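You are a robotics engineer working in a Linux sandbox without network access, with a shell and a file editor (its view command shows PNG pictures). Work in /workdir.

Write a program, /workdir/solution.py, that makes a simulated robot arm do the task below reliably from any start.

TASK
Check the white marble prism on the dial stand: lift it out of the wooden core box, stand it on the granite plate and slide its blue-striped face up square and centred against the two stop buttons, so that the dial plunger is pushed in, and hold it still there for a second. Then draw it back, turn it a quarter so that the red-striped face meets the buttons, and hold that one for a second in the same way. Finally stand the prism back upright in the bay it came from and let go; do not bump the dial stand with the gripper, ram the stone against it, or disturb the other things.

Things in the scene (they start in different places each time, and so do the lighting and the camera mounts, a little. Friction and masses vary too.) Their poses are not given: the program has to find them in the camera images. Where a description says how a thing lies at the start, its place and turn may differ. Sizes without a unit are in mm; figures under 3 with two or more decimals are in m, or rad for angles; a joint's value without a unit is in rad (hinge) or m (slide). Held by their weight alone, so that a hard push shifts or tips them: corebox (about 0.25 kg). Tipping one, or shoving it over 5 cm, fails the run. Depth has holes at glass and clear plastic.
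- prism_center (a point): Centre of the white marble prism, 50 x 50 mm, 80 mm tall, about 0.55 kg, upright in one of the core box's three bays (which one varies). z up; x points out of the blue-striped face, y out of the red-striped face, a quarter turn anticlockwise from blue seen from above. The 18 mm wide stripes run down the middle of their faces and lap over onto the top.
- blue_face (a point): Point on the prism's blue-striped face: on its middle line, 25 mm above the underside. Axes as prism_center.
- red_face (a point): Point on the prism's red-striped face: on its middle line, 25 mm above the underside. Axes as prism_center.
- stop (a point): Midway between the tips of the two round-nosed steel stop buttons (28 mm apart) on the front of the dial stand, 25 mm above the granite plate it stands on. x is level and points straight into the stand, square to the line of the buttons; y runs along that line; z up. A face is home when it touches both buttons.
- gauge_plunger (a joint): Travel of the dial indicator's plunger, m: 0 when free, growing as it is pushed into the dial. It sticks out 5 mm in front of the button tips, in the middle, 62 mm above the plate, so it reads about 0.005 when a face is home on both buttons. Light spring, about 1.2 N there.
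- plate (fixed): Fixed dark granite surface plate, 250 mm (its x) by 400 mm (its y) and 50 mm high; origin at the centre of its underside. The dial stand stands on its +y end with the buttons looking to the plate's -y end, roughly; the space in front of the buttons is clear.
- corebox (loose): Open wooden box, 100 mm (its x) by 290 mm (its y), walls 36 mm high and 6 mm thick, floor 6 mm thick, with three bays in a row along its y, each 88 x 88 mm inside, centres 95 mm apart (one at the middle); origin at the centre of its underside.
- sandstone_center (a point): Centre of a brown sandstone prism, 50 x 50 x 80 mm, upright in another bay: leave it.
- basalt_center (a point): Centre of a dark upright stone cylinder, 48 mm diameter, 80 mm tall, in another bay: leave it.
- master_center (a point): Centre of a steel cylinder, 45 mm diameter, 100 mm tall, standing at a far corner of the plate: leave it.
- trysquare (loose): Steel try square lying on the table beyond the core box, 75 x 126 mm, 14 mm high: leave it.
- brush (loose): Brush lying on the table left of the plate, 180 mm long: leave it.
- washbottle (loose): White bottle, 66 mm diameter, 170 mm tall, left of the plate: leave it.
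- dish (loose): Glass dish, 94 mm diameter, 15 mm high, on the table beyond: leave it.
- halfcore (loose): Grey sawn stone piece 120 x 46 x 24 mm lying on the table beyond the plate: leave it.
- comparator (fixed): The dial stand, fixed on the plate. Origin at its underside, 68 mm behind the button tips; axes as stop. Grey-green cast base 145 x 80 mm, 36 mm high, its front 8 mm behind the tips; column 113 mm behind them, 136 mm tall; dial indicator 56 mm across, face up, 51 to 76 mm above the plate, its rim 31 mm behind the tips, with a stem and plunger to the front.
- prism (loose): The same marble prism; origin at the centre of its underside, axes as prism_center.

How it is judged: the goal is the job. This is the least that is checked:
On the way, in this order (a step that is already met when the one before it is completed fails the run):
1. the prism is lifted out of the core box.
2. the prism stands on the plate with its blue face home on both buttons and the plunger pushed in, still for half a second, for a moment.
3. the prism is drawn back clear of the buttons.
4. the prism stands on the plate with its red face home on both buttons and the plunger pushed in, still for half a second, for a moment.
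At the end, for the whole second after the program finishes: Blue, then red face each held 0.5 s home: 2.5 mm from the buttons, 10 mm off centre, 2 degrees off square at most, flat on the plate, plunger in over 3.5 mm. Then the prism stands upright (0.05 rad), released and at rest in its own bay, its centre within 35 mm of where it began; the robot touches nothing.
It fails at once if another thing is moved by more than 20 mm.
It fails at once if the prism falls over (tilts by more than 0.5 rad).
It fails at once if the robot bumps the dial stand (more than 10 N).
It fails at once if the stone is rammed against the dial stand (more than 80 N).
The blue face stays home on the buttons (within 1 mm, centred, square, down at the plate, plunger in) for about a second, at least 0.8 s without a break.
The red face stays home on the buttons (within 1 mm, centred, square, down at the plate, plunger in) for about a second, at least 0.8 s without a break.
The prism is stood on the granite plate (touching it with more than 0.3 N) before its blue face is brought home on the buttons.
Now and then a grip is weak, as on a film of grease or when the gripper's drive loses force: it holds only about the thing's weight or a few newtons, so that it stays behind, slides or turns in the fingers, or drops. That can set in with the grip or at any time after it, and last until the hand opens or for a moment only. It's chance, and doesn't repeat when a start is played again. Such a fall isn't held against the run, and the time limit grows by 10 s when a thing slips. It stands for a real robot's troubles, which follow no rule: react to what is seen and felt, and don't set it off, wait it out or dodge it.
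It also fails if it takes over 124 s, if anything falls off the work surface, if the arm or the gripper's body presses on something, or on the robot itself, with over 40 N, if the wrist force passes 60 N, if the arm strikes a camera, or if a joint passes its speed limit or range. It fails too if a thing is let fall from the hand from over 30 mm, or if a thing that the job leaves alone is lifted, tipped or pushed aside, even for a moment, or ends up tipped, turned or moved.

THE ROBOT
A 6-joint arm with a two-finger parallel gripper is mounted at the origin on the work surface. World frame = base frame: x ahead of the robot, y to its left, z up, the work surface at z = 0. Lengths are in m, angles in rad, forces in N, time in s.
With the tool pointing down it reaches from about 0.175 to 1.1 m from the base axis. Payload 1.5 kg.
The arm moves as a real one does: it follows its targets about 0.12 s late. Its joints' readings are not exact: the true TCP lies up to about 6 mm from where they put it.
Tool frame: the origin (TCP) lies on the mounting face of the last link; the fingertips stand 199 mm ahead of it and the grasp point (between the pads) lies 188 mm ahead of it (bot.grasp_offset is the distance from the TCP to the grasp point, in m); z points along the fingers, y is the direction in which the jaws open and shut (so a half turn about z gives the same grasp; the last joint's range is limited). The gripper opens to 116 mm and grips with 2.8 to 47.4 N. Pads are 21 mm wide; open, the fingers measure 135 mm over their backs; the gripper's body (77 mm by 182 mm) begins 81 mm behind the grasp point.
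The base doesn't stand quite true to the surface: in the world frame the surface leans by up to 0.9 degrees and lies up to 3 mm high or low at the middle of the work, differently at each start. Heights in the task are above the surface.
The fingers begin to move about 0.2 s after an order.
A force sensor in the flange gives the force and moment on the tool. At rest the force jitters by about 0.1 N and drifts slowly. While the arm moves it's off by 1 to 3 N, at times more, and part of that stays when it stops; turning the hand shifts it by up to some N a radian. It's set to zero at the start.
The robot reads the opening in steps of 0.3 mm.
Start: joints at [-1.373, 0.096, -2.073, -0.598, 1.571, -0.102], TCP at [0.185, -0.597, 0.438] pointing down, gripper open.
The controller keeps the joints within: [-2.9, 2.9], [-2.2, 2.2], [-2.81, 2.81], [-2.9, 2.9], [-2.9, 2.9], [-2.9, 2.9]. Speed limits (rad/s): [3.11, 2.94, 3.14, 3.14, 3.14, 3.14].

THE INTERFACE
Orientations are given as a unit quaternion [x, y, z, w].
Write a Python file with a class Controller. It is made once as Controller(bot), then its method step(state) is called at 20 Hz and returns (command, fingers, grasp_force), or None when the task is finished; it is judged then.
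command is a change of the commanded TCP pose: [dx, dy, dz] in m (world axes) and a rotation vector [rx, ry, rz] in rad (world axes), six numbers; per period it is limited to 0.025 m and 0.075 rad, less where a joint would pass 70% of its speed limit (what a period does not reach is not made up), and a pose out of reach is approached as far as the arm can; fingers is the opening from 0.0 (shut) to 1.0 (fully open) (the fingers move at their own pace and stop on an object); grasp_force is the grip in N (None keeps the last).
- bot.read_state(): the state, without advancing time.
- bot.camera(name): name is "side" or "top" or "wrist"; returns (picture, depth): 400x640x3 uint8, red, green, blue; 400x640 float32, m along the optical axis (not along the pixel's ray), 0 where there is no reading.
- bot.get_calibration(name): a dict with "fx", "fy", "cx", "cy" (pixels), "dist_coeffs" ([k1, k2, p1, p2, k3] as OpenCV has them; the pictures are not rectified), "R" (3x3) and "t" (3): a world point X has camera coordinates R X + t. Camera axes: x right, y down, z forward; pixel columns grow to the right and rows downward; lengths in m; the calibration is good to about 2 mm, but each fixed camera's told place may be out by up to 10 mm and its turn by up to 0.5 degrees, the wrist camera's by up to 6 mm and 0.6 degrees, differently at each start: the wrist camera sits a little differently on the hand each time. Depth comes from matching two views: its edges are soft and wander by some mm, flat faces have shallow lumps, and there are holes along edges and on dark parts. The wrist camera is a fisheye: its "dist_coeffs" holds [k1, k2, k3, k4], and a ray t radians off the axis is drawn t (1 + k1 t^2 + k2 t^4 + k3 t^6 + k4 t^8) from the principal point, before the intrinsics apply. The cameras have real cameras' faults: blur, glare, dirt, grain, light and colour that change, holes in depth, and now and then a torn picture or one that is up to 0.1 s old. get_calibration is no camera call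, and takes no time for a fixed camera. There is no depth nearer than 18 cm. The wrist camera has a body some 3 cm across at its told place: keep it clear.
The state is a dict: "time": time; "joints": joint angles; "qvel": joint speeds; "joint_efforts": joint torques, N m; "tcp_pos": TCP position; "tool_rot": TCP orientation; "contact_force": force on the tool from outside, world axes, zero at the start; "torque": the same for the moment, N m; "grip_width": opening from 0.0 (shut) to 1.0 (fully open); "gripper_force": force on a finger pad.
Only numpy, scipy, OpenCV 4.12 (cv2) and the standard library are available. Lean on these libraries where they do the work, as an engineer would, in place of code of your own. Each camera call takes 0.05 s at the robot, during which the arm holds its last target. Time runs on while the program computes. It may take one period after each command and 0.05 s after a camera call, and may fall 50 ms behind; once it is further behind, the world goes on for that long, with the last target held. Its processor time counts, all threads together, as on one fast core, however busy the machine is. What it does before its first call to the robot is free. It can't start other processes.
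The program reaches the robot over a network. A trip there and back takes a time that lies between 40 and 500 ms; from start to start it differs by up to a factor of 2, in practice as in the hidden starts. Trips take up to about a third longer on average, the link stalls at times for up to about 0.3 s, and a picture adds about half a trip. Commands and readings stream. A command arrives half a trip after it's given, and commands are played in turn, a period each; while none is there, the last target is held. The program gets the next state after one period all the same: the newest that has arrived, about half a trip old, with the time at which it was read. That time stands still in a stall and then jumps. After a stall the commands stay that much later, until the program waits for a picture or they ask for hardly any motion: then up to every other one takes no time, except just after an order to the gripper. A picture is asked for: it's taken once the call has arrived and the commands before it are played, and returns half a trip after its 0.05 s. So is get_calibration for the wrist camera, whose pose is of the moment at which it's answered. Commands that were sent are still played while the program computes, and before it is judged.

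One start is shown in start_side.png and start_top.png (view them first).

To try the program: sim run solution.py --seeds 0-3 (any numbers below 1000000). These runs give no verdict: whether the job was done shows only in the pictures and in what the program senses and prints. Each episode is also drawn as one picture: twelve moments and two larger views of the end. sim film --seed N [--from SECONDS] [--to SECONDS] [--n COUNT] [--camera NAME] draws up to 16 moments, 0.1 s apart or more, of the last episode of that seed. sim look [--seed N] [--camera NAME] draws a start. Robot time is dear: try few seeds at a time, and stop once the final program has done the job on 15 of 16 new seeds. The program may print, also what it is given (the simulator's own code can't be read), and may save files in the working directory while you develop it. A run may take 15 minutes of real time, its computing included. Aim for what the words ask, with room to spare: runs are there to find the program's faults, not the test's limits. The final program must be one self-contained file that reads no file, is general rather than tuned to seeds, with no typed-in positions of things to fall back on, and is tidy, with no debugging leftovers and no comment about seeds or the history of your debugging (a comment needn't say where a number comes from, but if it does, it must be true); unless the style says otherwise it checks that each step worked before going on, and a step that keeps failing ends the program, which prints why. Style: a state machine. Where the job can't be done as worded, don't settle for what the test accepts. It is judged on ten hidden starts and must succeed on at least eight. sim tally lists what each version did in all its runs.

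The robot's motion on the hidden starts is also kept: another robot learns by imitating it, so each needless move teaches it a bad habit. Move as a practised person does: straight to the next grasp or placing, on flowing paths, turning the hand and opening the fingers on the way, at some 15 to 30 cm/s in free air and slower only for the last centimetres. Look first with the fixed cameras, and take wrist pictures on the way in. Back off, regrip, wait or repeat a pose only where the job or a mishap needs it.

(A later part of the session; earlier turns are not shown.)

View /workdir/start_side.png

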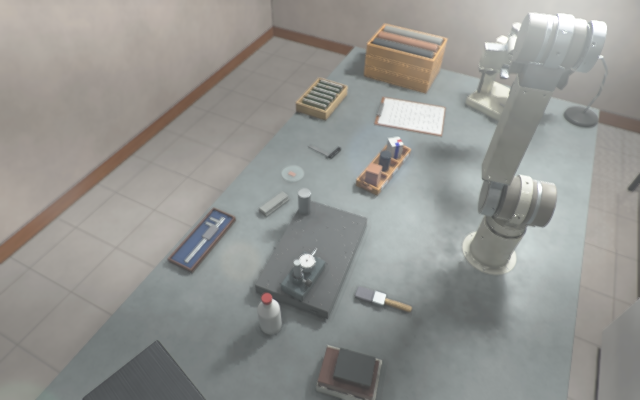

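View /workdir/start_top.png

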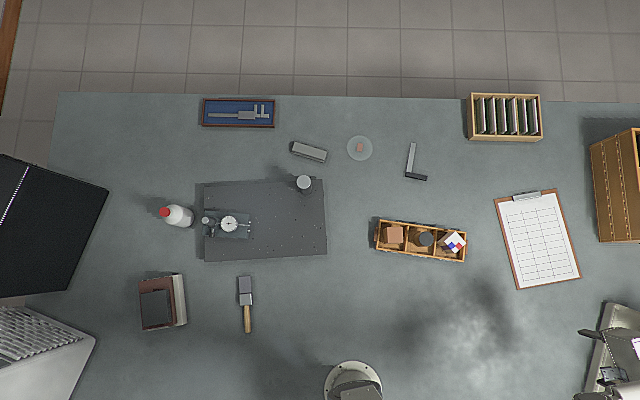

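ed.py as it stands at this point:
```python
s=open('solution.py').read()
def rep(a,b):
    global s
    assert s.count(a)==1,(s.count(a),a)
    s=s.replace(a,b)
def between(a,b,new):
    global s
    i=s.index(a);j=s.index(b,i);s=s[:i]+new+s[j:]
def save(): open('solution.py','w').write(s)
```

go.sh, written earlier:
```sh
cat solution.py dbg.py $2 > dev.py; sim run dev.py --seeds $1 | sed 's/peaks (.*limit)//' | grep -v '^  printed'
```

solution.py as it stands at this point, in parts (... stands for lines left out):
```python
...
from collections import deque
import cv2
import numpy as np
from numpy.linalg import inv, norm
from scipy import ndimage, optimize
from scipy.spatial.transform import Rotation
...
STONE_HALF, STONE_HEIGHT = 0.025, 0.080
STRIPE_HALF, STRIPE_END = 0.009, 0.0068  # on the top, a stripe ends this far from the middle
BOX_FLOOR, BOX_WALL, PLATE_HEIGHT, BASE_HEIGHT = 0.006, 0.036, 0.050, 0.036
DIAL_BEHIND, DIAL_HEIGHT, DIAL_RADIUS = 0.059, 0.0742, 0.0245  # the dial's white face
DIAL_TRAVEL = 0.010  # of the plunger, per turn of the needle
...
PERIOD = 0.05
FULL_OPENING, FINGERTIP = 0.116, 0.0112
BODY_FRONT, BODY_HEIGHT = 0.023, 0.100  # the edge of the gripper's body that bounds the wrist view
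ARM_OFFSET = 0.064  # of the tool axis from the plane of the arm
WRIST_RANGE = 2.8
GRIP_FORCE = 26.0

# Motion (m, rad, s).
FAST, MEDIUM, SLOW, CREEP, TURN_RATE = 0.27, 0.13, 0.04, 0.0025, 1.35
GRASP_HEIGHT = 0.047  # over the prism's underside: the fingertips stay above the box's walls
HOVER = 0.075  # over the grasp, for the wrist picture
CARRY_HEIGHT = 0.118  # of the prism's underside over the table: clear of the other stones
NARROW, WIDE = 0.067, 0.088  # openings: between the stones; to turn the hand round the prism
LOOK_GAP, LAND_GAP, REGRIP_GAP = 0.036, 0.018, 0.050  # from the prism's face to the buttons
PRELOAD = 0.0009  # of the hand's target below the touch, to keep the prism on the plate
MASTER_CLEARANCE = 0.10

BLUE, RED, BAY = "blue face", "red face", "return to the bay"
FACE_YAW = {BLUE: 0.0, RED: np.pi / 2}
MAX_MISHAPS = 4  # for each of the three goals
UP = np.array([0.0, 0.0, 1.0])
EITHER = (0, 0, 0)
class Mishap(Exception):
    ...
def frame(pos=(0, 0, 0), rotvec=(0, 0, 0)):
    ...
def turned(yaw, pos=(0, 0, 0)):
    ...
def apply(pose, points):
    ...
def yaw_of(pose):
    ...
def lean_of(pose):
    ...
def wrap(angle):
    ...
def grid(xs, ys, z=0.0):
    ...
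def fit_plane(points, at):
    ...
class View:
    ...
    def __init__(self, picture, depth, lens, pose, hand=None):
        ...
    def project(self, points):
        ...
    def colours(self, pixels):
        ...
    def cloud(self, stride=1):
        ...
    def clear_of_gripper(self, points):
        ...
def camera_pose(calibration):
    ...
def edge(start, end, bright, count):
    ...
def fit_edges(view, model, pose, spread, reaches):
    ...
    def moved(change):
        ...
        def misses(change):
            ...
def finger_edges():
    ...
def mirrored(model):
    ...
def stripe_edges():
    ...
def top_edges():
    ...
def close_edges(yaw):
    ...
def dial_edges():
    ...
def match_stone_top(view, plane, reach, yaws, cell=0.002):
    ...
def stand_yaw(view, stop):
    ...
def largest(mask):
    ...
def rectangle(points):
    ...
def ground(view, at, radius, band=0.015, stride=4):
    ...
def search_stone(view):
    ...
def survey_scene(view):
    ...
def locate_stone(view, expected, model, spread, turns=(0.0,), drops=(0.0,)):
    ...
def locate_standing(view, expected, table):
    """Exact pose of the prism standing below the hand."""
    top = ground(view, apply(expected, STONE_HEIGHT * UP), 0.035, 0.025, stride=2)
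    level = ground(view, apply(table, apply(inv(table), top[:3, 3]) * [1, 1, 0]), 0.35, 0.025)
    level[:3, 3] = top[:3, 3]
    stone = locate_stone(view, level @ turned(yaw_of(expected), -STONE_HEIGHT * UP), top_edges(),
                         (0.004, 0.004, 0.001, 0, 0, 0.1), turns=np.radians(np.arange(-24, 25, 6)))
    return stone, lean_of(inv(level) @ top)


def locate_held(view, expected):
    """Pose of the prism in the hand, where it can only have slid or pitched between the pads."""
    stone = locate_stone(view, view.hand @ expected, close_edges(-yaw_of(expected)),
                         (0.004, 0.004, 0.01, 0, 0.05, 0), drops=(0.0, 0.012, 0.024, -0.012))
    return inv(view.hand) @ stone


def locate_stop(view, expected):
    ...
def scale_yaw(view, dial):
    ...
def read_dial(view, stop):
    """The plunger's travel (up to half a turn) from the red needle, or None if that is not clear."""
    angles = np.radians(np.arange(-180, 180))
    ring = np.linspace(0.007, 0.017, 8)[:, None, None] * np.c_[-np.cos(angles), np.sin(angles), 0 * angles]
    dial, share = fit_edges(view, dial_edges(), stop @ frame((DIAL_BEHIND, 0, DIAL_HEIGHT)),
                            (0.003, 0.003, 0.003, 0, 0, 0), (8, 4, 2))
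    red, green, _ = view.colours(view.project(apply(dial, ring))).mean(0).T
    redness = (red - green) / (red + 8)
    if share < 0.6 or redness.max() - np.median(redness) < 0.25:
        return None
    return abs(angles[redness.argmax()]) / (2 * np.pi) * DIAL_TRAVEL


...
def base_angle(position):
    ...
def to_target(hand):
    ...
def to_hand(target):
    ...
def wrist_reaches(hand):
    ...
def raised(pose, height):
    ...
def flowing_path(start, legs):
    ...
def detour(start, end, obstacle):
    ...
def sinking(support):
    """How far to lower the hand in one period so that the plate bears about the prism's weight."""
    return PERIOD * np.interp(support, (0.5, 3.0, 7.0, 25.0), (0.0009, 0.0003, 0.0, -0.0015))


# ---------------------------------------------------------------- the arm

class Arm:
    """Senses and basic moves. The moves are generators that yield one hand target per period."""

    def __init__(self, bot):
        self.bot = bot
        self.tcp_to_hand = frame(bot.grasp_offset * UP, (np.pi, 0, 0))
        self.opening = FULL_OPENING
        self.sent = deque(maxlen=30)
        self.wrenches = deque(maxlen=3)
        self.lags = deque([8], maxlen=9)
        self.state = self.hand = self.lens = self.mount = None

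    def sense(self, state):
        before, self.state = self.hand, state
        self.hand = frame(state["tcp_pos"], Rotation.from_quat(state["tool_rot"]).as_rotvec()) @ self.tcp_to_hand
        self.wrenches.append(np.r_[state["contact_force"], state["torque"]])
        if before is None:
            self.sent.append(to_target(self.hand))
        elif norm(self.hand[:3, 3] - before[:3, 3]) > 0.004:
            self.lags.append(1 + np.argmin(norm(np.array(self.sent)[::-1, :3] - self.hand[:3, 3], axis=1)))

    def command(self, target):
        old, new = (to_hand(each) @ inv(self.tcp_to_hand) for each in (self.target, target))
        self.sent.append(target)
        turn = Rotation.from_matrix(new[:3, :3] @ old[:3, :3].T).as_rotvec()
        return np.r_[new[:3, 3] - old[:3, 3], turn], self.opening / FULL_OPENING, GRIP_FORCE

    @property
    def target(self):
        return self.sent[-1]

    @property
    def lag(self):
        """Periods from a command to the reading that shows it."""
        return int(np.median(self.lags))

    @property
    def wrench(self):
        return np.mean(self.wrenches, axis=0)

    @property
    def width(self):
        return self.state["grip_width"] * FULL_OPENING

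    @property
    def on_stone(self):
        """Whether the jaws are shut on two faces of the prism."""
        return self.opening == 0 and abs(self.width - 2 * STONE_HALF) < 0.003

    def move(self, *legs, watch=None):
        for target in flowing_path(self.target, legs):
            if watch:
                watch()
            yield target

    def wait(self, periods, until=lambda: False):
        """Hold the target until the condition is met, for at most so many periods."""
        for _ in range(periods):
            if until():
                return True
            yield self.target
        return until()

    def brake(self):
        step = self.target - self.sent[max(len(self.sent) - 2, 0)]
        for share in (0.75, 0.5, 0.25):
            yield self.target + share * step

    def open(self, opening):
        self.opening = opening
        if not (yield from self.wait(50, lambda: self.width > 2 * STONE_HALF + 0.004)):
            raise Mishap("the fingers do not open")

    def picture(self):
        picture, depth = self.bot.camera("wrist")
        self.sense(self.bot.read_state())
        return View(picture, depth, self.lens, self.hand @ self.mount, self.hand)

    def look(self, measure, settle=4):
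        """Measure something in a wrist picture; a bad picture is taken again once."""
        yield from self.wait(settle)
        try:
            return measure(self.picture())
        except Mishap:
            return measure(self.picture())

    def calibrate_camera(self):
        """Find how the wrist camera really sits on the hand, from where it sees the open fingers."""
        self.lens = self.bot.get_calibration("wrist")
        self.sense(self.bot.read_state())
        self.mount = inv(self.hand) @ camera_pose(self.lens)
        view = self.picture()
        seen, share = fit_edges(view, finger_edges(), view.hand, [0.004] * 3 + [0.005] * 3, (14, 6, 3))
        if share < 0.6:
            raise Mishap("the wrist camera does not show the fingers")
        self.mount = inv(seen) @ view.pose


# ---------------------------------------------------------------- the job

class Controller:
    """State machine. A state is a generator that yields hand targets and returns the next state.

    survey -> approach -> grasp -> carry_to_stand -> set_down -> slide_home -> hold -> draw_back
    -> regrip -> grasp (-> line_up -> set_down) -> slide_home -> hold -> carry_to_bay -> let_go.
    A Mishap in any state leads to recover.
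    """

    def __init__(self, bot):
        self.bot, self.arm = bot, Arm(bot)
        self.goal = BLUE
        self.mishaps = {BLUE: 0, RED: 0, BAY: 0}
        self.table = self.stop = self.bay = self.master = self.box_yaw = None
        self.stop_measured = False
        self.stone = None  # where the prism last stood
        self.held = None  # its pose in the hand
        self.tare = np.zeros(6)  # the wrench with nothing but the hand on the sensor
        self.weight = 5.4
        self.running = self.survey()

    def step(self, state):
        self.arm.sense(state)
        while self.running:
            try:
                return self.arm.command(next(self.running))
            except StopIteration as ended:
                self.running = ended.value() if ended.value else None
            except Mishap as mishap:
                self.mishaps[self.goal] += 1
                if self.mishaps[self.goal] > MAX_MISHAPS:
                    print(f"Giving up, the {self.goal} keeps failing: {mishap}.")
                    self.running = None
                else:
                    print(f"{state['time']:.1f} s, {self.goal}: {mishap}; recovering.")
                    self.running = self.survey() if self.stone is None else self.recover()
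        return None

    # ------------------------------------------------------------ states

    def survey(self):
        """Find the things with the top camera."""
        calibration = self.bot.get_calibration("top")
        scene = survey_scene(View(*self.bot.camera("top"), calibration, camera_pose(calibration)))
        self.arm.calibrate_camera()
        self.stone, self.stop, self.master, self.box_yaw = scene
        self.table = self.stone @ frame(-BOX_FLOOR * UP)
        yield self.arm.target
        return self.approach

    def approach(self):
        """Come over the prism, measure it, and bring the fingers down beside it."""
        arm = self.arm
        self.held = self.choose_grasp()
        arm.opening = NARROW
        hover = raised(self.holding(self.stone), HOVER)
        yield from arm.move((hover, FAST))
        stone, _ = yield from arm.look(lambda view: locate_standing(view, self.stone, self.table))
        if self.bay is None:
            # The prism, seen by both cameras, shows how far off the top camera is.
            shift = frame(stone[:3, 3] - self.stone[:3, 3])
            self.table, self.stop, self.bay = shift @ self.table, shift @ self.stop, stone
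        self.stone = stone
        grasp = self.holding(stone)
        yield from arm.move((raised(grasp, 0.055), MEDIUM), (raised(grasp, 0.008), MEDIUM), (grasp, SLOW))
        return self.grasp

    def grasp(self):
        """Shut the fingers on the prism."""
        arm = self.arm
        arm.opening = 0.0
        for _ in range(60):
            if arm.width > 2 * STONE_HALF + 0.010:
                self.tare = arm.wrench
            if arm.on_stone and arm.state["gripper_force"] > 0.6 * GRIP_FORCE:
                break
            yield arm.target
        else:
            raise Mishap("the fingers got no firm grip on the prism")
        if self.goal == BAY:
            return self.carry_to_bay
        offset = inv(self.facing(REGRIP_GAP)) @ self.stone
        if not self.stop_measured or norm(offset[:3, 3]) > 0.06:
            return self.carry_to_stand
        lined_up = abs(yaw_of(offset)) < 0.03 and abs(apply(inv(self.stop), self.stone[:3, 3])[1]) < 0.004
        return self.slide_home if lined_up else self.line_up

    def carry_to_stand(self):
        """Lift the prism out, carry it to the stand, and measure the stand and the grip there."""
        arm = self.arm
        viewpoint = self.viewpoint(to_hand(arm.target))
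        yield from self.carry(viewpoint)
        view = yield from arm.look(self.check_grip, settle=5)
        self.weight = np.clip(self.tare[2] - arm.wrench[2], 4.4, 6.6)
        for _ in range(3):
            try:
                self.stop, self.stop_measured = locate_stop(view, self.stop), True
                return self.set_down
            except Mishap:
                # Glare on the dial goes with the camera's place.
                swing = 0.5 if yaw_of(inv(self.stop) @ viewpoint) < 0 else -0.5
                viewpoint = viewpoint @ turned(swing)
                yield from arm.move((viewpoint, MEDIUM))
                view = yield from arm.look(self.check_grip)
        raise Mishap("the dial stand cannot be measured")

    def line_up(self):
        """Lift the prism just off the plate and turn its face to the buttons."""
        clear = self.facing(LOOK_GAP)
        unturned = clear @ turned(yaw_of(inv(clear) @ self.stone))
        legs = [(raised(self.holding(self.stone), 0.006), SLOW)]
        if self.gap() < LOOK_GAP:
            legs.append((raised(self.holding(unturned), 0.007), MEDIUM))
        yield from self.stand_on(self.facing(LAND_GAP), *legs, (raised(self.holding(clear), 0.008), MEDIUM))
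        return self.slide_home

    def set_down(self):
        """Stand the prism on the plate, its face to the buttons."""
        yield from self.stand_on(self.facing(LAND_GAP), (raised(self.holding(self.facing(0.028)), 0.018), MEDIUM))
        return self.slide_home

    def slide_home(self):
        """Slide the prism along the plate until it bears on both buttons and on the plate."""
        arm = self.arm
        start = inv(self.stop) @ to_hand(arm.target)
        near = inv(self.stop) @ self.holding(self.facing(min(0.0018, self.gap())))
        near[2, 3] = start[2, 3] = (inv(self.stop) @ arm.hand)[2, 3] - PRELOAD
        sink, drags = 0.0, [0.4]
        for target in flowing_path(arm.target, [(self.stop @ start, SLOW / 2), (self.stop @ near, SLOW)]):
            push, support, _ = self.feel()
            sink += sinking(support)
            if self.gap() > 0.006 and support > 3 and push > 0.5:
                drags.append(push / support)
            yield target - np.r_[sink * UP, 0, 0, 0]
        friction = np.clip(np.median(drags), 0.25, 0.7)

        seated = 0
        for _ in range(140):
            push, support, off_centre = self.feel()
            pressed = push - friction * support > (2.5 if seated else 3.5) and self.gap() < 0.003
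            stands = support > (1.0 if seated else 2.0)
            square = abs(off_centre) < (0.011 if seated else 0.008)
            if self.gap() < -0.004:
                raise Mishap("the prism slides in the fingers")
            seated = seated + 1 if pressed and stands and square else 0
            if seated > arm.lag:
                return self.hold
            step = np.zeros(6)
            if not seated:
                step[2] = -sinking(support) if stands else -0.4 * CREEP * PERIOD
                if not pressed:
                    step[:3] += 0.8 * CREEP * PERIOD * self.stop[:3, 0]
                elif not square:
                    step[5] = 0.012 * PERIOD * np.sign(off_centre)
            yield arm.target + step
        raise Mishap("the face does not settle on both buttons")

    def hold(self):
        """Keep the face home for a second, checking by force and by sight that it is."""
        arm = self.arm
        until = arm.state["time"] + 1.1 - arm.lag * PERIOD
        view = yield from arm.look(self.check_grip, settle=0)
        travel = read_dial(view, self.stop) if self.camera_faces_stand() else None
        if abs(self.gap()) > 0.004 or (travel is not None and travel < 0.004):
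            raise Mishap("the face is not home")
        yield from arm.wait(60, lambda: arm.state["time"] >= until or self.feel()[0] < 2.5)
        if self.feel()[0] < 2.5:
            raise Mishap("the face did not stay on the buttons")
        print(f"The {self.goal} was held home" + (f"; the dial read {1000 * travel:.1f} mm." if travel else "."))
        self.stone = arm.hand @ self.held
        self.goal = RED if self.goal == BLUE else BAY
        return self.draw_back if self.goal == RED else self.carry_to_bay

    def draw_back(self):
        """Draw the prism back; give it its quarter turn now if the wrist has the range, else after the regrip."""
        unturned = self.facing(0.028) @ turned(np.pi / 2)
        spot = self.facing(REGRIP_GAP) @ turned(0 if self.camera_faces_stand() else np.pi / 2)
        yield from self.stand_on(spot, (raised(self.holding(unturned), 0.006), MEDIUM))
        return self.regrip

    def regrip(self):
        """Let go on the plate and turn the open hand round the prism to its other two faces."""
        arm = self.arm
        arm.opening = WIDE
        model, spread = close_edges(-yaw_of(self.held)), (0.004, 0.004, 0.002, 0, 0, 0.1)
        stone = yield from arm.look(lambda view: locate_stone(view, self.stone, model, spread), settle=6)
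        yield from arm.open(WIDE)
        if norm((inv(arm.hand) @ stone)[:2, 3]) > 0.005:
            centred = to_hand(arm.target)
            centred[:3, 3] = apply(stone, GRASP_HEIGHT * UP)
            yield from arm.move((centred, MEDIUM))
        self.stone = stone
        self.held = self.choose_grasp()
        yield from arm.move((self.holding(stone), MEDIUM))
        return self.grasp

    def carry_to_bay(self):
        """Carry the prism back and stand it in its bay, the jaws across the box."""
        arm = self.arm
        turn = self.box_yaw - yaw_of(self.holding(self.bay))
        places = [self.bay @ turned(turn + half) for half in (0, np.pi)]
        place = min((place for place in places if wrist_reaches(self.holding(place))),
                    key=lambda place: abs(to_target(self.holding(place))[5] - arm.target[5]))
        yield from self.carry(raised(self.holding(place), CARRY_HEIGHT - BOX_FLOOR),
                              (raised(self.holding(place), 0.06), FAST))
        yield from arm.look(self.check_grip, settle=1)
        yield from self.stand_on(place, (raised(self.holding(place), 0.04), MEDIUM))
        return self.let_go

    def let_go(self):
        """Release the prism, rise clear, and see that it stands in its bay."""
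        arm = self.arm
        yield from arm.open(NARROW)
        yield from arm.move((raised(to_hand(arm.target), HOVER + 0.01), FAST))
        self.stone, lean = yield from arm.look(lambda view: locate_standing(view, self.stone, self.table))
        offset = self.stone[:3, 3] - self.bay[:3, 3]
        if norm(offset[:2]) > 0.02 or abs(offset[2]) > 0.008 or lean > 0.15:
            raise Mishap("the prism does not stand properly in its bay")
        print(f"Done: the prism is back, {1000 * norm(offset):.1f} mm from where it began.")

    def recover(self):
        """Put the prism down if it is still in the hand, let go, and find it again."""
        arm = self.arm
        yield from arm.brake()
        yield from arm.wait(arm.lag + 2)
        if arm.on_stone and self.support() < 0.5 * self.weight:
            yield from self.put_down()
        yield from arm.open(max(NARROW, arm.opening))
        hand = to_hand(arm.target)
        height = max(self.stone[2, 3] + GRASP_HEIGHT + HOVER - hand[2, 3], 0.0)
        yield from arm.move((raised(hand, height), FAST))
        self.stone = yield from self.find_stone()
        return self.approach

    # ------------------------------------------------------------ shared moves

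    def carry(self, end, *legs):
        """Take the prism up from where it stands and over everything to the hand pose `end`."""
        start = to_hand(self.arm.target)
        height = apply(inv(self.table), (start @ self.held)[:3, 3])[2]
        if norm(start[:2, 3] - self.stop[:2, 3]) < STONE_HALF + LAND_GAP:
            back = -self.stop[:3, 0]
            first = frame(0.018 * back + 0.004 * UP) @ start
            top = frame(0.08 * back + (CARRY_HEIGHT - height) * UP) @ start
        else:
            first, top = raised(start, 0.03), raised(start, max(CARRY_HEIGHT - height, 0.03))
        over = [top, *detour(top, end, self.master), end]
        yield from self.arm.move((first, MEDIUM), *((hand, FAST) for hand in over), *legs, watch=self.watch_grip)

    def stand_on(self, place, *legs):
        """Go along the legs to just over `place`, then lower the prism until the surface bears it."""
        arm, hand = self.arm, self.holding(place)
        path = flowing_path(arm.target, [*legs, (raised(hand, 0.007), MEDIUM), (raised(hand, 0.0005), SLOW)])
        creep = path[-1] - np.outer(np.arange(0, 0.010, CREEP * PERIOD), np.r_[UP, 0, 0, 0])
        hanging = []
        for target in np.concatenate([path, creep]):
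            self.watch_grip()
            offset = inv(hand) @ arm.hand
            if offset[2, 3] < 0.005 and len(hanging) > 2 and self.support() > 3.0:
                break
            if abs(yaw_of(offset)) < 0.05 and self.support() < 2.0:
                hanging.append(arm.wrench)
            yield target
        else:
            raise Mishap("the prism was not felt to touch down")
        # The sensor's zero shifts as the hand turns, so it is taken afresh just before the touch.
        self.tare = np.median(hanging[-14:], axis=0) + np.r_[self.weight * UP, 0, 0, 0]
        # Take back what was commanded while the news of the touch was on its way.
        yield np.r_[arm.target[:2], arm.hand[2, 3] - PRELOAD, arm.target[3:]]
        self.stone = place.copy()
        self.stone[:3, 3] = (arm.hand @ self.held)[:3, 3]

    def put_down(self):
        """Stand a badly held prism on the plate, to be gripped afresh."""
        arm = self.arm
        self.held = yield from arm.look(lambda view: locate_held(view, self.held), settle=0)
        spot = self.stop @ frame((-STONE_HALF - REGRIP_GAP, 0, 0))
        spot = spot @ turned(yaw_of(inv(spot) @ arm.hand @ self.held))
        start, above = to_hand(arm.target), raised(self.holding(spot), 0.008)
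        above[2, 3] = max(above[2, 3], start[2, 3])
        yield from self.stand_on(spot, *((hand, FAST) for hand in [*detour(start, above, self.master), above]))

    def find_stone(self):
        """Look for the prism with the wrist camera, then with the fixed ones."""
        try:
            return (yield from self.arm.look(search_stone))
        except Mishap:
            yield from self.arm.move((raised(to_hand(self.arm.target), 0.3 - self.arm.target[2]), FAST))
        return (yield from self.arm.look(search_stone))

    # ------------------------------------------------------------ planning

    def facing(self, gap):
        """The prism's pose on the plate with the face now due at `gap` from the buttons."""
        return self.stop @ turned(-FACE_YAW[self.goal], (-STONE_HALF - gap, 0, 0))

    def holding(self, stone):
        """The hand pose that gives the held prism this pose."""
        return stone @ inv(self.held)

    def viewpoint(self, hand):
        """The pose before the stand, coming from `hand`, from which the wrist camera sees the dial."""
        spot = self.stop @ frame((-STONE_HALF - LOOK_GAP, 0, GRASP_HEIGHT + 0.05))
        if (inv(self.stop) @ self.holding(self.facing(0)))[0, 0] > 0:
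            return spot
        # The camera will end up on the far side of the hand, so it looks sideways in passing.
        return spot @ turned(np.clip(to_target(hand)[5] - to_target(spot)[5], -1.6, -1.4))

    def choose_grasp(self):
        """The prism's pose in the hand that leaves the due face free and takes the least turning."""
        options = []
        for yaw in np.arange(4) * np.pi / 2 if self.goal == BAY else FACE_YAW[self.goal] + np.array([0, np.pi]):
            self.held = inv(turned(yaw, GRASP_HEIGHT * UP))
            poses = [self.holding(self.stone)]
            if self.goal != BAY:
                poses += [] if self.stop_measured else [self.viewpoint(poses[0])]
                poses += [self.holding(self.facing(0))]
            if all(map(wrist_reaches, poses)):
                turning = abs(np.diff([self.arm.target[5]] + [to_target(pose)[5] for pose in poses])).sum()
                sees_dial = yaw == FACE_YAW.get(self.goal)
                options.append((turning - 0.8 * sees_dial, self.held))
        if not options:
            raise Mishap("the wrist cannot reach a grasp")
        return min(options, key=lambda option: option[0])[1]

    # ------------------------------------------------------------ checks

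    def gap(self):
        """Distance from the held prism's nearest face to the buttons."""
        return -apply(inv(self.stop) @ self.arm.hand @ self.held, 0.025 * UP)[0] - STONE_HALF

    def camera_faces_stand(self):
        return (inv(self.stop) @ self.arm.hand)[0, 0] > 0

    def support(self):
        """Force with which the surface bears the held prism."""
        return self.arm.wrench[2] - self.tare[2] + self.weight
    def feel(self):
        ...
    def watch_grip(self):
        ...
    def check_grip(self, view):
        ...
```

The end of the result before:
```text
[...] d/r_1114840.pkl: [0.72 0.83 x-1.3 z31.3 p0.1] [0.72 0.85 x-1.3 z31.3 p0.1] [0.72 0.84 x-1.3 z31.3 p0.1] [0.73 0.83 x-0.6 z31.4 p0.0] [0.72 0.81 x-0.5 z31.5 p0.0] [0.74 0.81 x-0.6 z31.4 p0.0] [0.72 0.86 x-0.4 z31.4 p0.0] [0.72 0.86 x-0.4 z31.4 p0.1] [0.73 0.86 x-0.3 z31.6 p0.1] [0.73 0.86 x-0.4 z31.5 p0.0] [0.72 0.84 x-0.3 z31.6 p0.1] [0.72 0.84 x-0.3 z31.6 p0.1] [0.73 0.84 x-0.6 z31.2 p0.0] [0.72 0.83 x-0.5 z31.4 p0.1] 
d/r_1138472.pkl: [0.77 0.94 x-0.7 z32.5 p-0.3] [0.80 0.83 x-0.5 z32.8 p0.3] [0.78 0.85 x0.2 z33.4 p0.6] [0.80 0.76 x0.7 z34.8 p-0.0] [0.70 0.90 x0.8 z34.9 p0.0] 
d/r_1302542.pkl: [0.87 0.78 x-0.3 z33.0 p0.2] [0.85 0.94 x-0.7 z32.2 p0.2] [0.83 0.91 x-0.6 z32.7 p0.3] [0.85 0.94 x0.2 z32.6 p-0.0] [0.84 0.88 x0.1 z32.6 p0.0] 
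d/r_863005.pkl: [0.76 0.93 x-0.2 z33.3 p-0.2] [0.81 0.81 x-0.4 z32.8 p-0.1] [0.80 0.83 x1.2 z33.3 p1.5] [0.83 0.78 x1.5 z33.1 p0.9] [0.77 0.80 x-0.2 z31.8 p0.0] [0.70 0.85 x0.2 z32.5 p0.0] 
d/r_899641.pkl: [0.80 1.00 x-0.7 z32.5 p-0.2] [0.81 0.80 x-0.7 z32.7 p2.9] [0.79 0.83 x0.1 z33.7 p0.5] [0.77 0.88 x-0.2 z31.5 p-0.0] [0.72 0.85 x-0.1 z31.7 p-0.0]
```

```bash
cd /workdir; sim film --seed 7 --from 38.3 --to 39.0 --n 8 --camera wrist
```

```text
picture: /workdir/pics/part_0_7.png
```

View /workdir/pics/part_0_7.png

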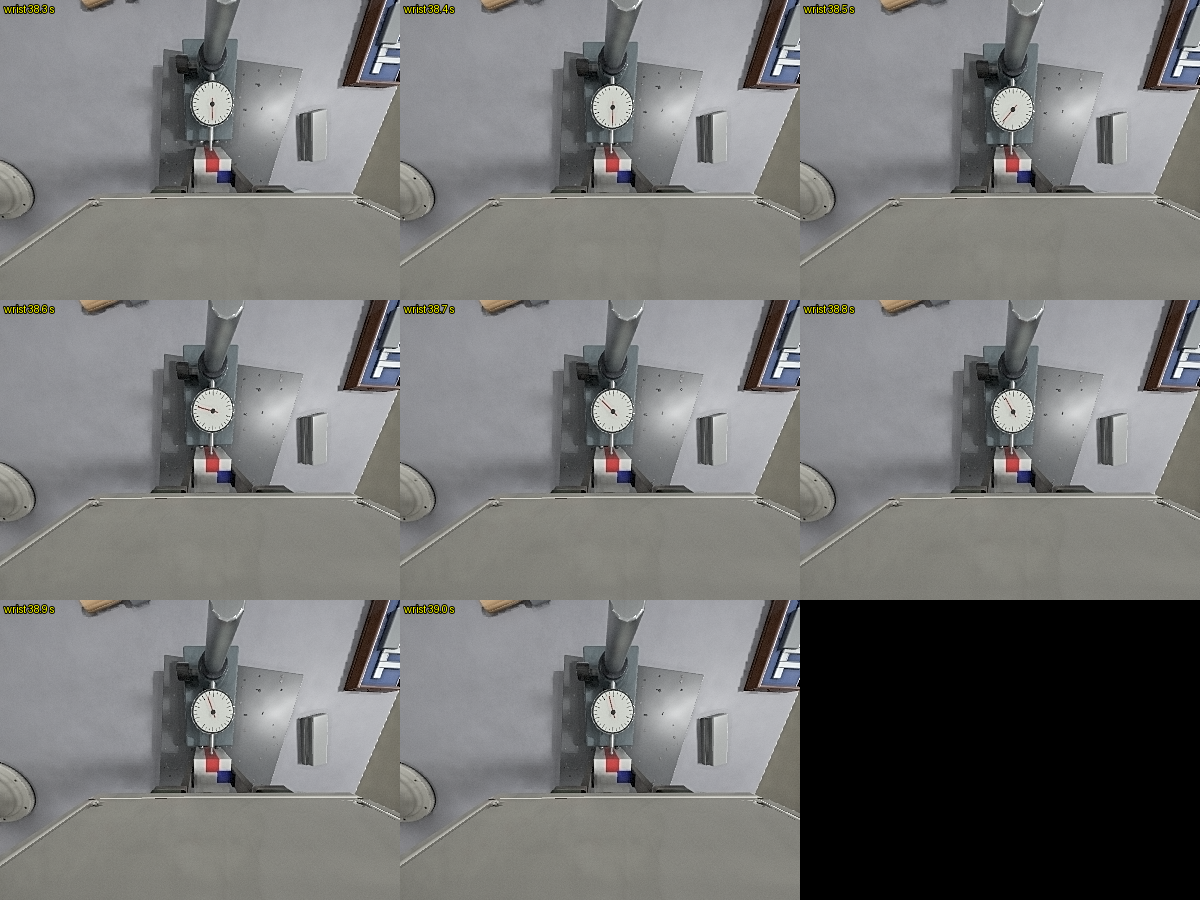

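```bash
cd /workdir; python3 - <<'E'
from ed import *
rep("travel (up to half a turn) from","travel from")
rep("np.arange(-180, 180)","np.arange(360)")
rep("return abs(angles[redness.argmax()]) /","return angles[redness.argmax()] /")
between("    def grasp(self):","    def carry_to_stand",'''    def grasp(self):
        """Shut the fingers on the prism."""
        arm = self.arm
        arm.opening = 0.0
        for _ in range(50):
            if arm.width > 2 * STONE_HALF + 0.010:
                self.tare = arm.wrench
            if arm.width < 2 * STONE_HALF + 0.003:
                break
            yield arm.target
        if not (yield from arm.wait(10, lambda: arm.on_stone and arm.state["gripper_force"] > 0.6 * GRIP_FORCE)):
            raise Mishap("the fingers got no firm grip on the prism")
        if self.goal == BAY:
            return self.carry_to_bay
        if not self.frees_face():
            return self.draw_back
        offset = inv(self.facing(REGRIP_GAP)) @ self.stone
        if not self.stop_measured or norm(offset[:3, 3]) > 0.06:
            return self.carry_to_stand
        lined_up = abs(yaw_of(offset)) < 0.05 and abs(apply(inv(self.stop), self.stone[:3, 3])[1]) < 0.005
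        return self.slide_home if lined_up else self.line_up

''')
between("    def line_up(self):","    def set_down",'''    def line_up(self):
        """Lift the prism just off the plate and turn its face to the buttons."""
        yield from self.stand_on(self.facing(LAND_GAP), *self.room_to_turn(),
                                 (raised(self.holding(self.facing(TURN_GAP)), SKIM), MEDIUM))
        return self.slide_home

''')
rep("self.facing(0.028)), 0.018), MEDIUM))","self.facing(TURN_GAP)), 0.018), MEDIUM))")
rep("LOOK_GAP, LAND_GAP, REGRIP_GAP = 0.036, 0.018, 0.050","SKIM = 0.007  # over the plate, for turning the prism\nLAND_GAP, TURN_GAP, LOOK_GAP, REGRIP_GAP = 0.018, 0.028, 0.036, 0.049")
between("        view = yield from arm.look(self.check_grip, settle=0)","        yield from arm.wait(60",'''        travel = None
        if self.camera_faces_stand():
            travel = read_dial(arm.picture(), self.stop)
        else:
            yield from arm.look(self.check_grip, settle=0)
        if abs(self.gap()) > 0.004 or (travel is not None and not 0.0043 < travel < 0.0061):
            raise Mishap("the face is not home")
''')
between("    def draw_back(self):","    def carry_to_bay",'''    def draw_back(self):
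        """Draw the prism back; give it its turn now if the wrist has the range, else after the regrip."""
        spot = self.facing(REGRIP_GAP)
        hand = self.holding(spot)
        if not wrist_reaches(hand) or abs(to_target(hand)[5] - self.arm.target[5]) > np.pi:
            spot = spot @ turned(yaw_of(inv(spot) @ self.stone))
        yield from self.stand_on(spot, *self.room_to_turn())
        return self.regrip

    def regrip(self):
        """Let go of the standing prism and take it afresh; where there is room, by the faces now needed."""
        arm = self.arm
        roomy = norm((inv(self.stop) @ self.stone)[:3, 3] + (STONE_HALF + REGRIP_GAP + 0.01, 0, 0)) < 0.017
        arm.opening = WIDE if roomy and not self.frees_face() else NARROW
        model, spread = close_edges(-yaw_of(self.held)), (0.004, 0.004, 0.002, 0, 0, 0.1)
        stone = yield from arm.look(lambda view: locate_stone(view, self.stone, model, spread), settle=6)
        yield from arm.open(arm.opening)
        slid, self.stone = norm(stone[:2, 3] - self.stone[:2, 3]), stone
        if arm.opening == WIDE and slid < 0.005:
            self.held = self.choose_grasp()
        yield from arm.move((self.holding(stone), MEDIUM))
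        return self.grasp

''')
between("    def let_go(self):","    # ------------------------------------------------------------ shared",'''    def let_go(self):
        """Release the prism, rise clear, and see that it stands in its bay."""
        arm = self.arm
        yield from arm.open(NARROW)
        yield from self.rise()
        self.stone = yield from arm.look(lambda view: locate_standing(view, self.stone, self.table))
        if not self.in_bay():
            raise Mishap("the prism does not stand properly in its bay")
        print(f"Done: the prism is back, {1000 * norm((self.stone - self.bay)[:3, 3]):.1f} mm from where it began.")

    def recover(self):
        """Stand the prism down and grip it afresh if it is still between the fingers; else find it again."""
        arm = self.arm
        yield from arm.brake()
        if arm.on_stone:
            try:
                seen = yield from arm.look(lambda view: locate_held(view, self.held), settle=2)
                self.stone = arm.hand @ seen
                if self.support() < 0.5 * self.weight or lean_of(self.stone) > 0.1:
                    yield from self.put_down(seen)
                self.stone = self.upright(self.stone)
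                return self.let_go if self.goal == BAY and self.in_bay() else self.regrip
            except Mishap:
                if arm.on_stone and self.support() < 0.5 * self.weight:
                    raise
        yield from arm.open(max(NARROW, arm.opening))
        yield from self.rise()
        self.stone = yield from self.find_stone()
        return self.let_go if self.goal == BAY and self.in_bay() else self.approach

''')
between("        hanging = []","        # Take back what",'''        hanging, borne = [], 0
        for target in np.concatenate([path, creep]):
            self.watch_grip()
            offset, support = inv(hand) @ arm.hand, self.support()
            aligned, high = abs(yaw_of(offset)) < 0.05, offset[2, 3] > 0.005
            if aligned and not high and norm(offset[:2, 3]) < 0.005 and support > 3.0 and (hanging or borne):
                break
            borne = borne + 1 if support > 3.5 and (high or target[2] < path[-1, 2] < path[0, 2] + 0.003) else 0
            if high and (borne > 5 or support > 14):
                raise Mishap("the prism has slid down in the fingers")
            if aligned and support < 2.0:
                hanging.append(arm.wrench)
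            yield target
        else:
            raise Mishap("the prism does not touch down")
        if not hanging:
            raise Mishap("the prism did not hang in the fingers")
        # The sensor's zero shifts as the hand turns, so it is taken afresh just before the touch.
        self.tare = np.median(hanging[-14:], axis=0) + np.r_[self.weight * UP, 0, 0, 0]
''')
rep('''        hanging, borne = [], 0
        for target in np.concatenate([path, creep]):''','''        hanging, borne = [], 0
        for tick, target in enumerate(np.concatenate([path, creep])):''')
rep("if aligned and not high and norm(offset[:2, 3]) < 0.005 and support > 3.0 and (hanging or borne):","if tick > len(path) - 4 and not high and support > 3.0:")
rep("if support > 3.5 and (high or target[2] < path[-1, 2] < path[0, 2] + 0.003) else 0","if high and support > 3.5 else 0")
rep("(raised(hand, 0.007), MEDIUM)","(raised(hand, SKIM), MEDIUM)")
between("    def put_down(self):","    # ------------------------------------------------------------ planning",'''    def put_down(self, seen):
        """Stand the prism, held as `seen`, in its bay if it is over it, else on the plate."""
        spot = self.stop @ frame((-STONE_HALF - REGRIP_GAP, 0, 0))
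        if norm(self.arm.hand[:2, 3] - self.bay[:2, 3]) < 0.03:
            spot = self.bay
        spot = spot @ turned(yaw_of(inv(spot) @ self.arm.hand @ self.held))
        square, self.held = turned(yaw_of(self.held), -GRASP_HEIGHT * UP), seen
        start = to_hand(self.arm.target)
        above = raised(self.holding(spot), max(self.stone[2, 3] - spot[2, 3], SKIM))
        try:
            yield from self.stand_on(spot, *((hand, MEDIUM) for hand in [*detour(start, above, self.master), above]))
        finally:
            self.held = square

    def rise(self):
        """Take the open fingers straight up, clear of the prism's top."""
        hand = to_hand(self.arm.target)
        height = self.stone[2, 3] + GRASP_HEIGHT + HOVER - hand[2, 3]
        if height > 0:
            yield from self.arm.move((raised(hand, height), FAST))

    def find_stone(self):
        """Look for the prism with each camera in turn, and failing that from higher up."""
        for name in ("wrist", "top", "side"):
            try:
                return search_stone(self.arm.picture() if name == "wrist" else self.fixed_view(name))
            except Mishap:
                continue
        yield from self.arm.move((raised(to_hand(self.arm.target), 0.32 - self.arm.target[2]), FAST))
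        return (yield from self.arm.look(search_stone))

    def fixed_view(self, name):
        calibration = self.bot.get_calibration(name)
        return View(*self.bot.camera(name), calibration, camera_pose(calibration))

''')
rep('''        calibration = self.bot.get_calibration("top")
        scene = survey_scene(View(*self.bot.camera("top"), calibration, camera_pose(calibration)))
''','''        scene = survey_scene(self.fixed_view("top"))
''')
between("    def choose_grasp(self):","    # ------------------------------------------------------------ checks",'''    def upright(self, stone):
        """The pose in which the prism settles when it is let go."""
        local = inv(self.stop) @ stone
        return self.stop @ turned(yaw_of(local), local[:3, 3])

    def room_to_turn(self):
        """Legs that take the held prism just off the plate and far enough from the stand to turn it."""
        back = -max(TURN_GAP - self.gap(), 0.0) * self.stop[:3, 0]
        hand = to_hand(np.r_[self.arm.target[:2], self.arm.hand[2, 3], self.arm.target[3:]])
        return [(frame(0.3 * back + 0.004 * UP) @ hand, MEDIUM), (frame(back + SKIM * UP) @ hand, MEDIUM)]

    def choose_grasp(self):
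        """The prism's pose in the hand: fingers clear of the stand, the due face free, the least turning."""
        options = []
        for yaw in np.arange(4) * np.pi / 2:
            self.held = inv(turned(yaw, GRASP_HEIGHT * UP))
            poses, cost = [self.holding(self.stone)], 0.0
            if not self.frees_face():
                cost = 20.0
            elif self.goal != BAY:
                poses += [] if self.stop_measured else [self.viewpoint(poses[0])]
                poses += [self.holding(self.facing(0))]
                cost = 0.0 if yaw == FACE_YAW[self.goal] else 0.8  # worth some turning to see the dial
            fingers = apply(inv(self.stop) @ poses[0], [(0, side * (NARROW / 2 + 0.005), 0) for side in (-1, 1)])
            clear = all(np.hypot(x + 0.005, y) > 0.022 and (x < -0.006 or abs(y) > 0.06) for x, y, _ in fingers)
            if clear and all(map(wrist_reaches, poses)):
                turning = abs(np.diff([self.arm.target[5]] + [to_target(pose)[5] for pose in poses])).sum()
                options.append((turning + cost, self.held))
        if not options:
            raise Mishap("no grasp of the prism can be reached")
        return min(options, key=lambda option: option[0])[1]

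''')
rep('''    def camera_faces_stand''','''    def frees_face(self):
        """Whether the grasp leaves the face that is due uncovered."""
        return self.goal == BAY or abs(np.cos(yaw_of(self.held) + FACE_YAW[self.goal])) > 0.7

    def in_bay(self):
        offset = self.stone[:3, 3] - self.bay[:3, 3]
        return norm(offset[:2]) < 0.02 and abs(offset[2]) < 0.008

    def camera_faces_stand''')
between("    stone = locate_stone(view, level @","def locate_held",'''    if lean_of(inv(level) @ top) > 0.25:
        raise Mishap("the prism does not stand upright")
    return locate_stone(view, level @ turned(yaw_of(expected), -STONE_HEIGHT * UP), top_edges(),
                        (0.004, 0.004, 0.001, 0, 0, 0.1), turns=np.radians(np.arange(-24, 25, 6)))


''')
rep("stone, _ = yield from","stone = yield from")
save()
E
python3 - <<'E'
import pickle,glob
for f in glob.glob('/workdir/d/r_*.pkl'):
    log=pickle.load(open(f,'rb'))[0]
    print(f,[(l[0],round(l[1],1),round(l[7])) for l in log if abs(l[6]-.05)<.001 and l[7]<22 and l[0] not in('grasp','regrip','let_go','recover')])
E
sh go.sh 3-8
```

```text
/workdir/d/r_1040315.pkl [('carry_to_stand', 5.9, 18)]
/workdir/d/r_1138472.pkl []
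/workdir/d/r_1302542.pkl []
/workdir/d/r_1038170.pkl [('carry_to_stand', 16.3, 18), ('carry_to_stand', 24.4, 19)]
/workdir/d/r_1078469.pkl []
/workdir/d/r_1114840.pkl []
/workdir/d/r_899641.pkl []
/workdir/d/r_863005.pkl []
seed 3: ran (36.17 s, 0.28 s of it while the program computed)
  : {'wrist_N': 14.66, 'joint_speed': 0.44}
          held [  -0.2    0.1   32.8   -0.     0.2 -180. ]
          held [  -0.3   -0.1   32.5   -0.     0.3 -180. ]
          home: hand [-25.4   0.6  47.1   0.1   0.2 179.9] gap 0.3 F [-9.38  0.91 -0.35] sup 6.2 off -5.3 maxsup 16.0 air 0.00 lag 9 w 6.6
    The blue face was held home.
          held [ 1.  -0.2 33.1  0.3  0.  90. ]
          home: hand [-23.8  -0.4  46.   -0.1   0.1 179.9] gap -1.1 F [-10.61   1.87   7.28] sup 13.8 off 1.6 maxsup 13.8 air 0.00 lag 9 w 6.6
    The red face was held home.
          held [ 1.  -0.2 33.1  0.4  0.  90. ]
    Done: the prism is back, 0.9 mm from where it began.
          1078469 blue yaw 112.2 survey 0.0 | approach 1.3 | grasp 5.3 | carry_to_stand 6.0 | set_down 8.6 | slide_home 12.0 | hold 14.9 | draw_back 15.6 | regrip 17.7 | grasp 19.9 | line_up 20.8 | slide_home 24.1 | hold 27.4 | carry_to_bay 28.1 | let_go 32.8 | end 34.2
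seed 4: ran (33.45 s, 0.28 s of it while the program computed)
  : {'wrist_N': 12.94, 'joint_speed': 0.43}
          held [-0.6  0.  32.6 -0.  -0.3  0. ]
          home: hand [-24.9   0.7  47.2  -0.2  -0.   -0.1] gap 0.5 F [-7.24 -1.42  4.17] sup 9.5 off -3.5 maxsup 16.8 air 0.00 lag 7 w 5.3
    The blue face was held home; the dial read 5.1 mm.
          home: hand [-25.5  -1.   46.5  -0.1  -0.1  -0.1] gap 0.5 F [-9.1  -2.18  3.31] sup 8.6 off 7.3 maxsup 11.6 air 0.21 lag 7 w 5.3
    The red face was held home; the dial read 5.1 mm.
          held [  0.2   0.1  34.    0.2  -0.  -90. ]
    Done: the prism is back, 2.2 mm from where it began.
          1138472 blue yaw 79.0 survey 0.0 | approach 1.0 | grasp 4.8 | carry_to_stand 5.5 | set_down 8.5 | slide_home 10.9 | hold 15.3 | draw_back 16.1 | regrip 19.1 | grasp 21.1 | slide_home 21.9 | hold 25.3 | carry_to_bay 26.1 | let_go 30.2 | end 31.6
seed 5: ran (36.38 s, 0.27 s of it while the program computed)
  : {'wrist_N': 15.84, 'joint_speed': 0.44}
          held [  -1.2   -0.    31.5   -0.     0.1 -180. ]
          held [  -1.4   -0.    30.9    0.     0.2 -180. ]
          home: hand [-26.6   1.5  47.7  -0.1   0.1 179.9] gap 0.5 F [-10.03   0.99  10.1 ] sup 15.8 off -3.4 maxsup 18.3 air 0.00 lag 7 w 5.8
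    The blue face was held home.
          held [ 1.1 -0.2 33.   0.5  0.  90. ]
          home: hand [-23.9  -0.   45.6  -0.    0.1 180. ] gap -1.0 F [-10.69   3.24   8.7 ] sup 14.4 off -3.2 maxsup 14.4 air 0.00 lag 7 w 5.8
    The red face was held home.
          held [ 1.6 -0.1 34.1  1.8  0.  90. ]
    Done: the prism is back, 1.0 mm from where it began.
          1114840 blue yaw -147.8 survey 0.0 | approach 0.9 | grasp 4.9 | carry_to_stand 5.5 | set_down 8.2 | slide_home 11.8 | hold 15.0 | draw_back 15.8 | regrip 18.4 | grasp 20.4 | line_up 21.2 | slide_home 24.7 | hold 27.8 | carry_to_bay 28.6 | let_go 33.2 | end 34.6
seed 6: ran (32.04 s, 0.28 s of it while the program computed)
  : {'wrist_N': 12.56, 'joint_speed': 0.43}
          held [-0.3  0.1 33.1 -0.  -0.2  0. ]
          home: hand [-25.2   0.4  47.6   0.    0.1  -0.1] gap 0.6 F [-11.     1.42   5.02] sup 11.4 off 0.3 maxsup 15.4 air 0.00 lag 10 w 6.4
    The blue face was held home; the dial read 5.2 mm.
          home: hand [-25.9   0.4  47.5   0.1   0.   -0. ] gap 0.9 F [-11.08   0.32   4.08] sup 10.5 off -2.8 maxsup 13.8 air 0.00 lag 10 w 6.4
    The red face was held home; the dial read 5.1 mm.
          held [  0.5   0.   33.5   0.3  -0.  -90. ]
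    Done: the prism is back, 1.6 mm from where it began.
          863005 blue yaw -50.8 survey 0.0 | approach 1.4 | grasp 5.8 | carry_to_stand 6.5 | set_down 9.5 | slide_home 11.8 | hold 14.4 | draw_back 15.0 | regrip 17.9 | grasp 20.3 | slide_home 21.2 | hold 24.1 | carry_to_bay 24.7 | let_go 28.5 | end 30.0
seed 7: ran (34.38 s, 0.28 s of it while the program computed)
  : {'wrist_N': 13.71, 'joint_speed': 0.43}
          held [ 1.1  0.  33.6 -0.  -0.   0. ]
          home: hand [-26.3   0.3  46.   -0.2   0.   -0.2] gap 0.3 F [-7.76 -2.69  5.01] sup 11.4 off 2.0 maxsup 18.5 air 0.00 lag 7 w 6.5
    The blue face was held home; the dial read 5.1 mm.
          home: hand [-25.1  -1.   46.4  -0.2   0.   -0.1] gap 0.1 F [-8.82 -0.06  4.3 ] sup 10.7 off 4.6 maxsup 12.8 air 0.12 lag 7 w 6.5
    The red face was held home; the dial read 5.1 mm.
          held [ -0.4   0.   33.1  -0.2  -0.  -90. ]
    Done: the prism is back, 1.7 mm from where it began.
          1038170 blue yaw -112.6 survey 0.0 | approach 0.9 | grasp 4.4 | carry_to_stand 5.0 | set_down 8.9 | slide_home 11.7 | hold 16.4 | draw_back 17.2 | regrip 20.3 | grasp 22.4 | slide_home 23.1 | hold 26.5 | carry_to_bay 27.2 | let_go 31.3 | end 32.6
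seed 8: ran (31.17 s, 0.28 s of it while the program computed)
  : {'wrist_N': 11.7, 'joint_speed': 0.43}
          held [-0.7  0.2 33.2  0.  -0.4 -0. ]
          home: hand [-24.8   1.2  47.2  -0.1   0.   -0.1] gap 0.6 F [-8.53 -2.22  2.95] sup 8.4 off 5.8 maxsup 13.9 air 0.00 lag 7 w 5.4
    The blue face was held home; the dial read 5.1 mm.
          home: hand [-25.4  -0.9  48.1  -0.2  -0.   -0.1] gap 0.4 F [-10.54  -0.42   4.39] sup 9.8 off 5.8 maxsup 11.2 air 0.18 lag 8 w 5.4
    The red face was held home; the dial read 5.1 mm.
          held [  0.4   0.2  33.3   0.1  -0.  -90. ]
    Done: the prism is back, 1.9 mm from where it began.
          731775 blue yaw 109.8 survey 0.0 | approach 0.9 | grasp 5.3 | carry_to_stand 5.9 | set_down 8.7 | slide_home 10.9 | hold 13.7 | draw_back 14.4 | regrip 17.1 | grasp 19.2 | slide_home 20.0 | hold 23.3 | carry_to_bay 24.1 | let_go 28.0 | end 29.4
seed 3 drawn, picture: /workdir/pics/film_32_3.png
seed 4 drawn, picture: /workdir/pics/film_32_4.png
seed 5 drawn, picture: /workdir/pics/film_32_5.png
seed 6 drawn, picture: /workdir/pics/film_32_6.png
seed 7 drawn, picture: /workdir/pics/film_32_7.png
seed 8 drawn, picture: /workdir/pics/film_32_8.png
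6 run
```

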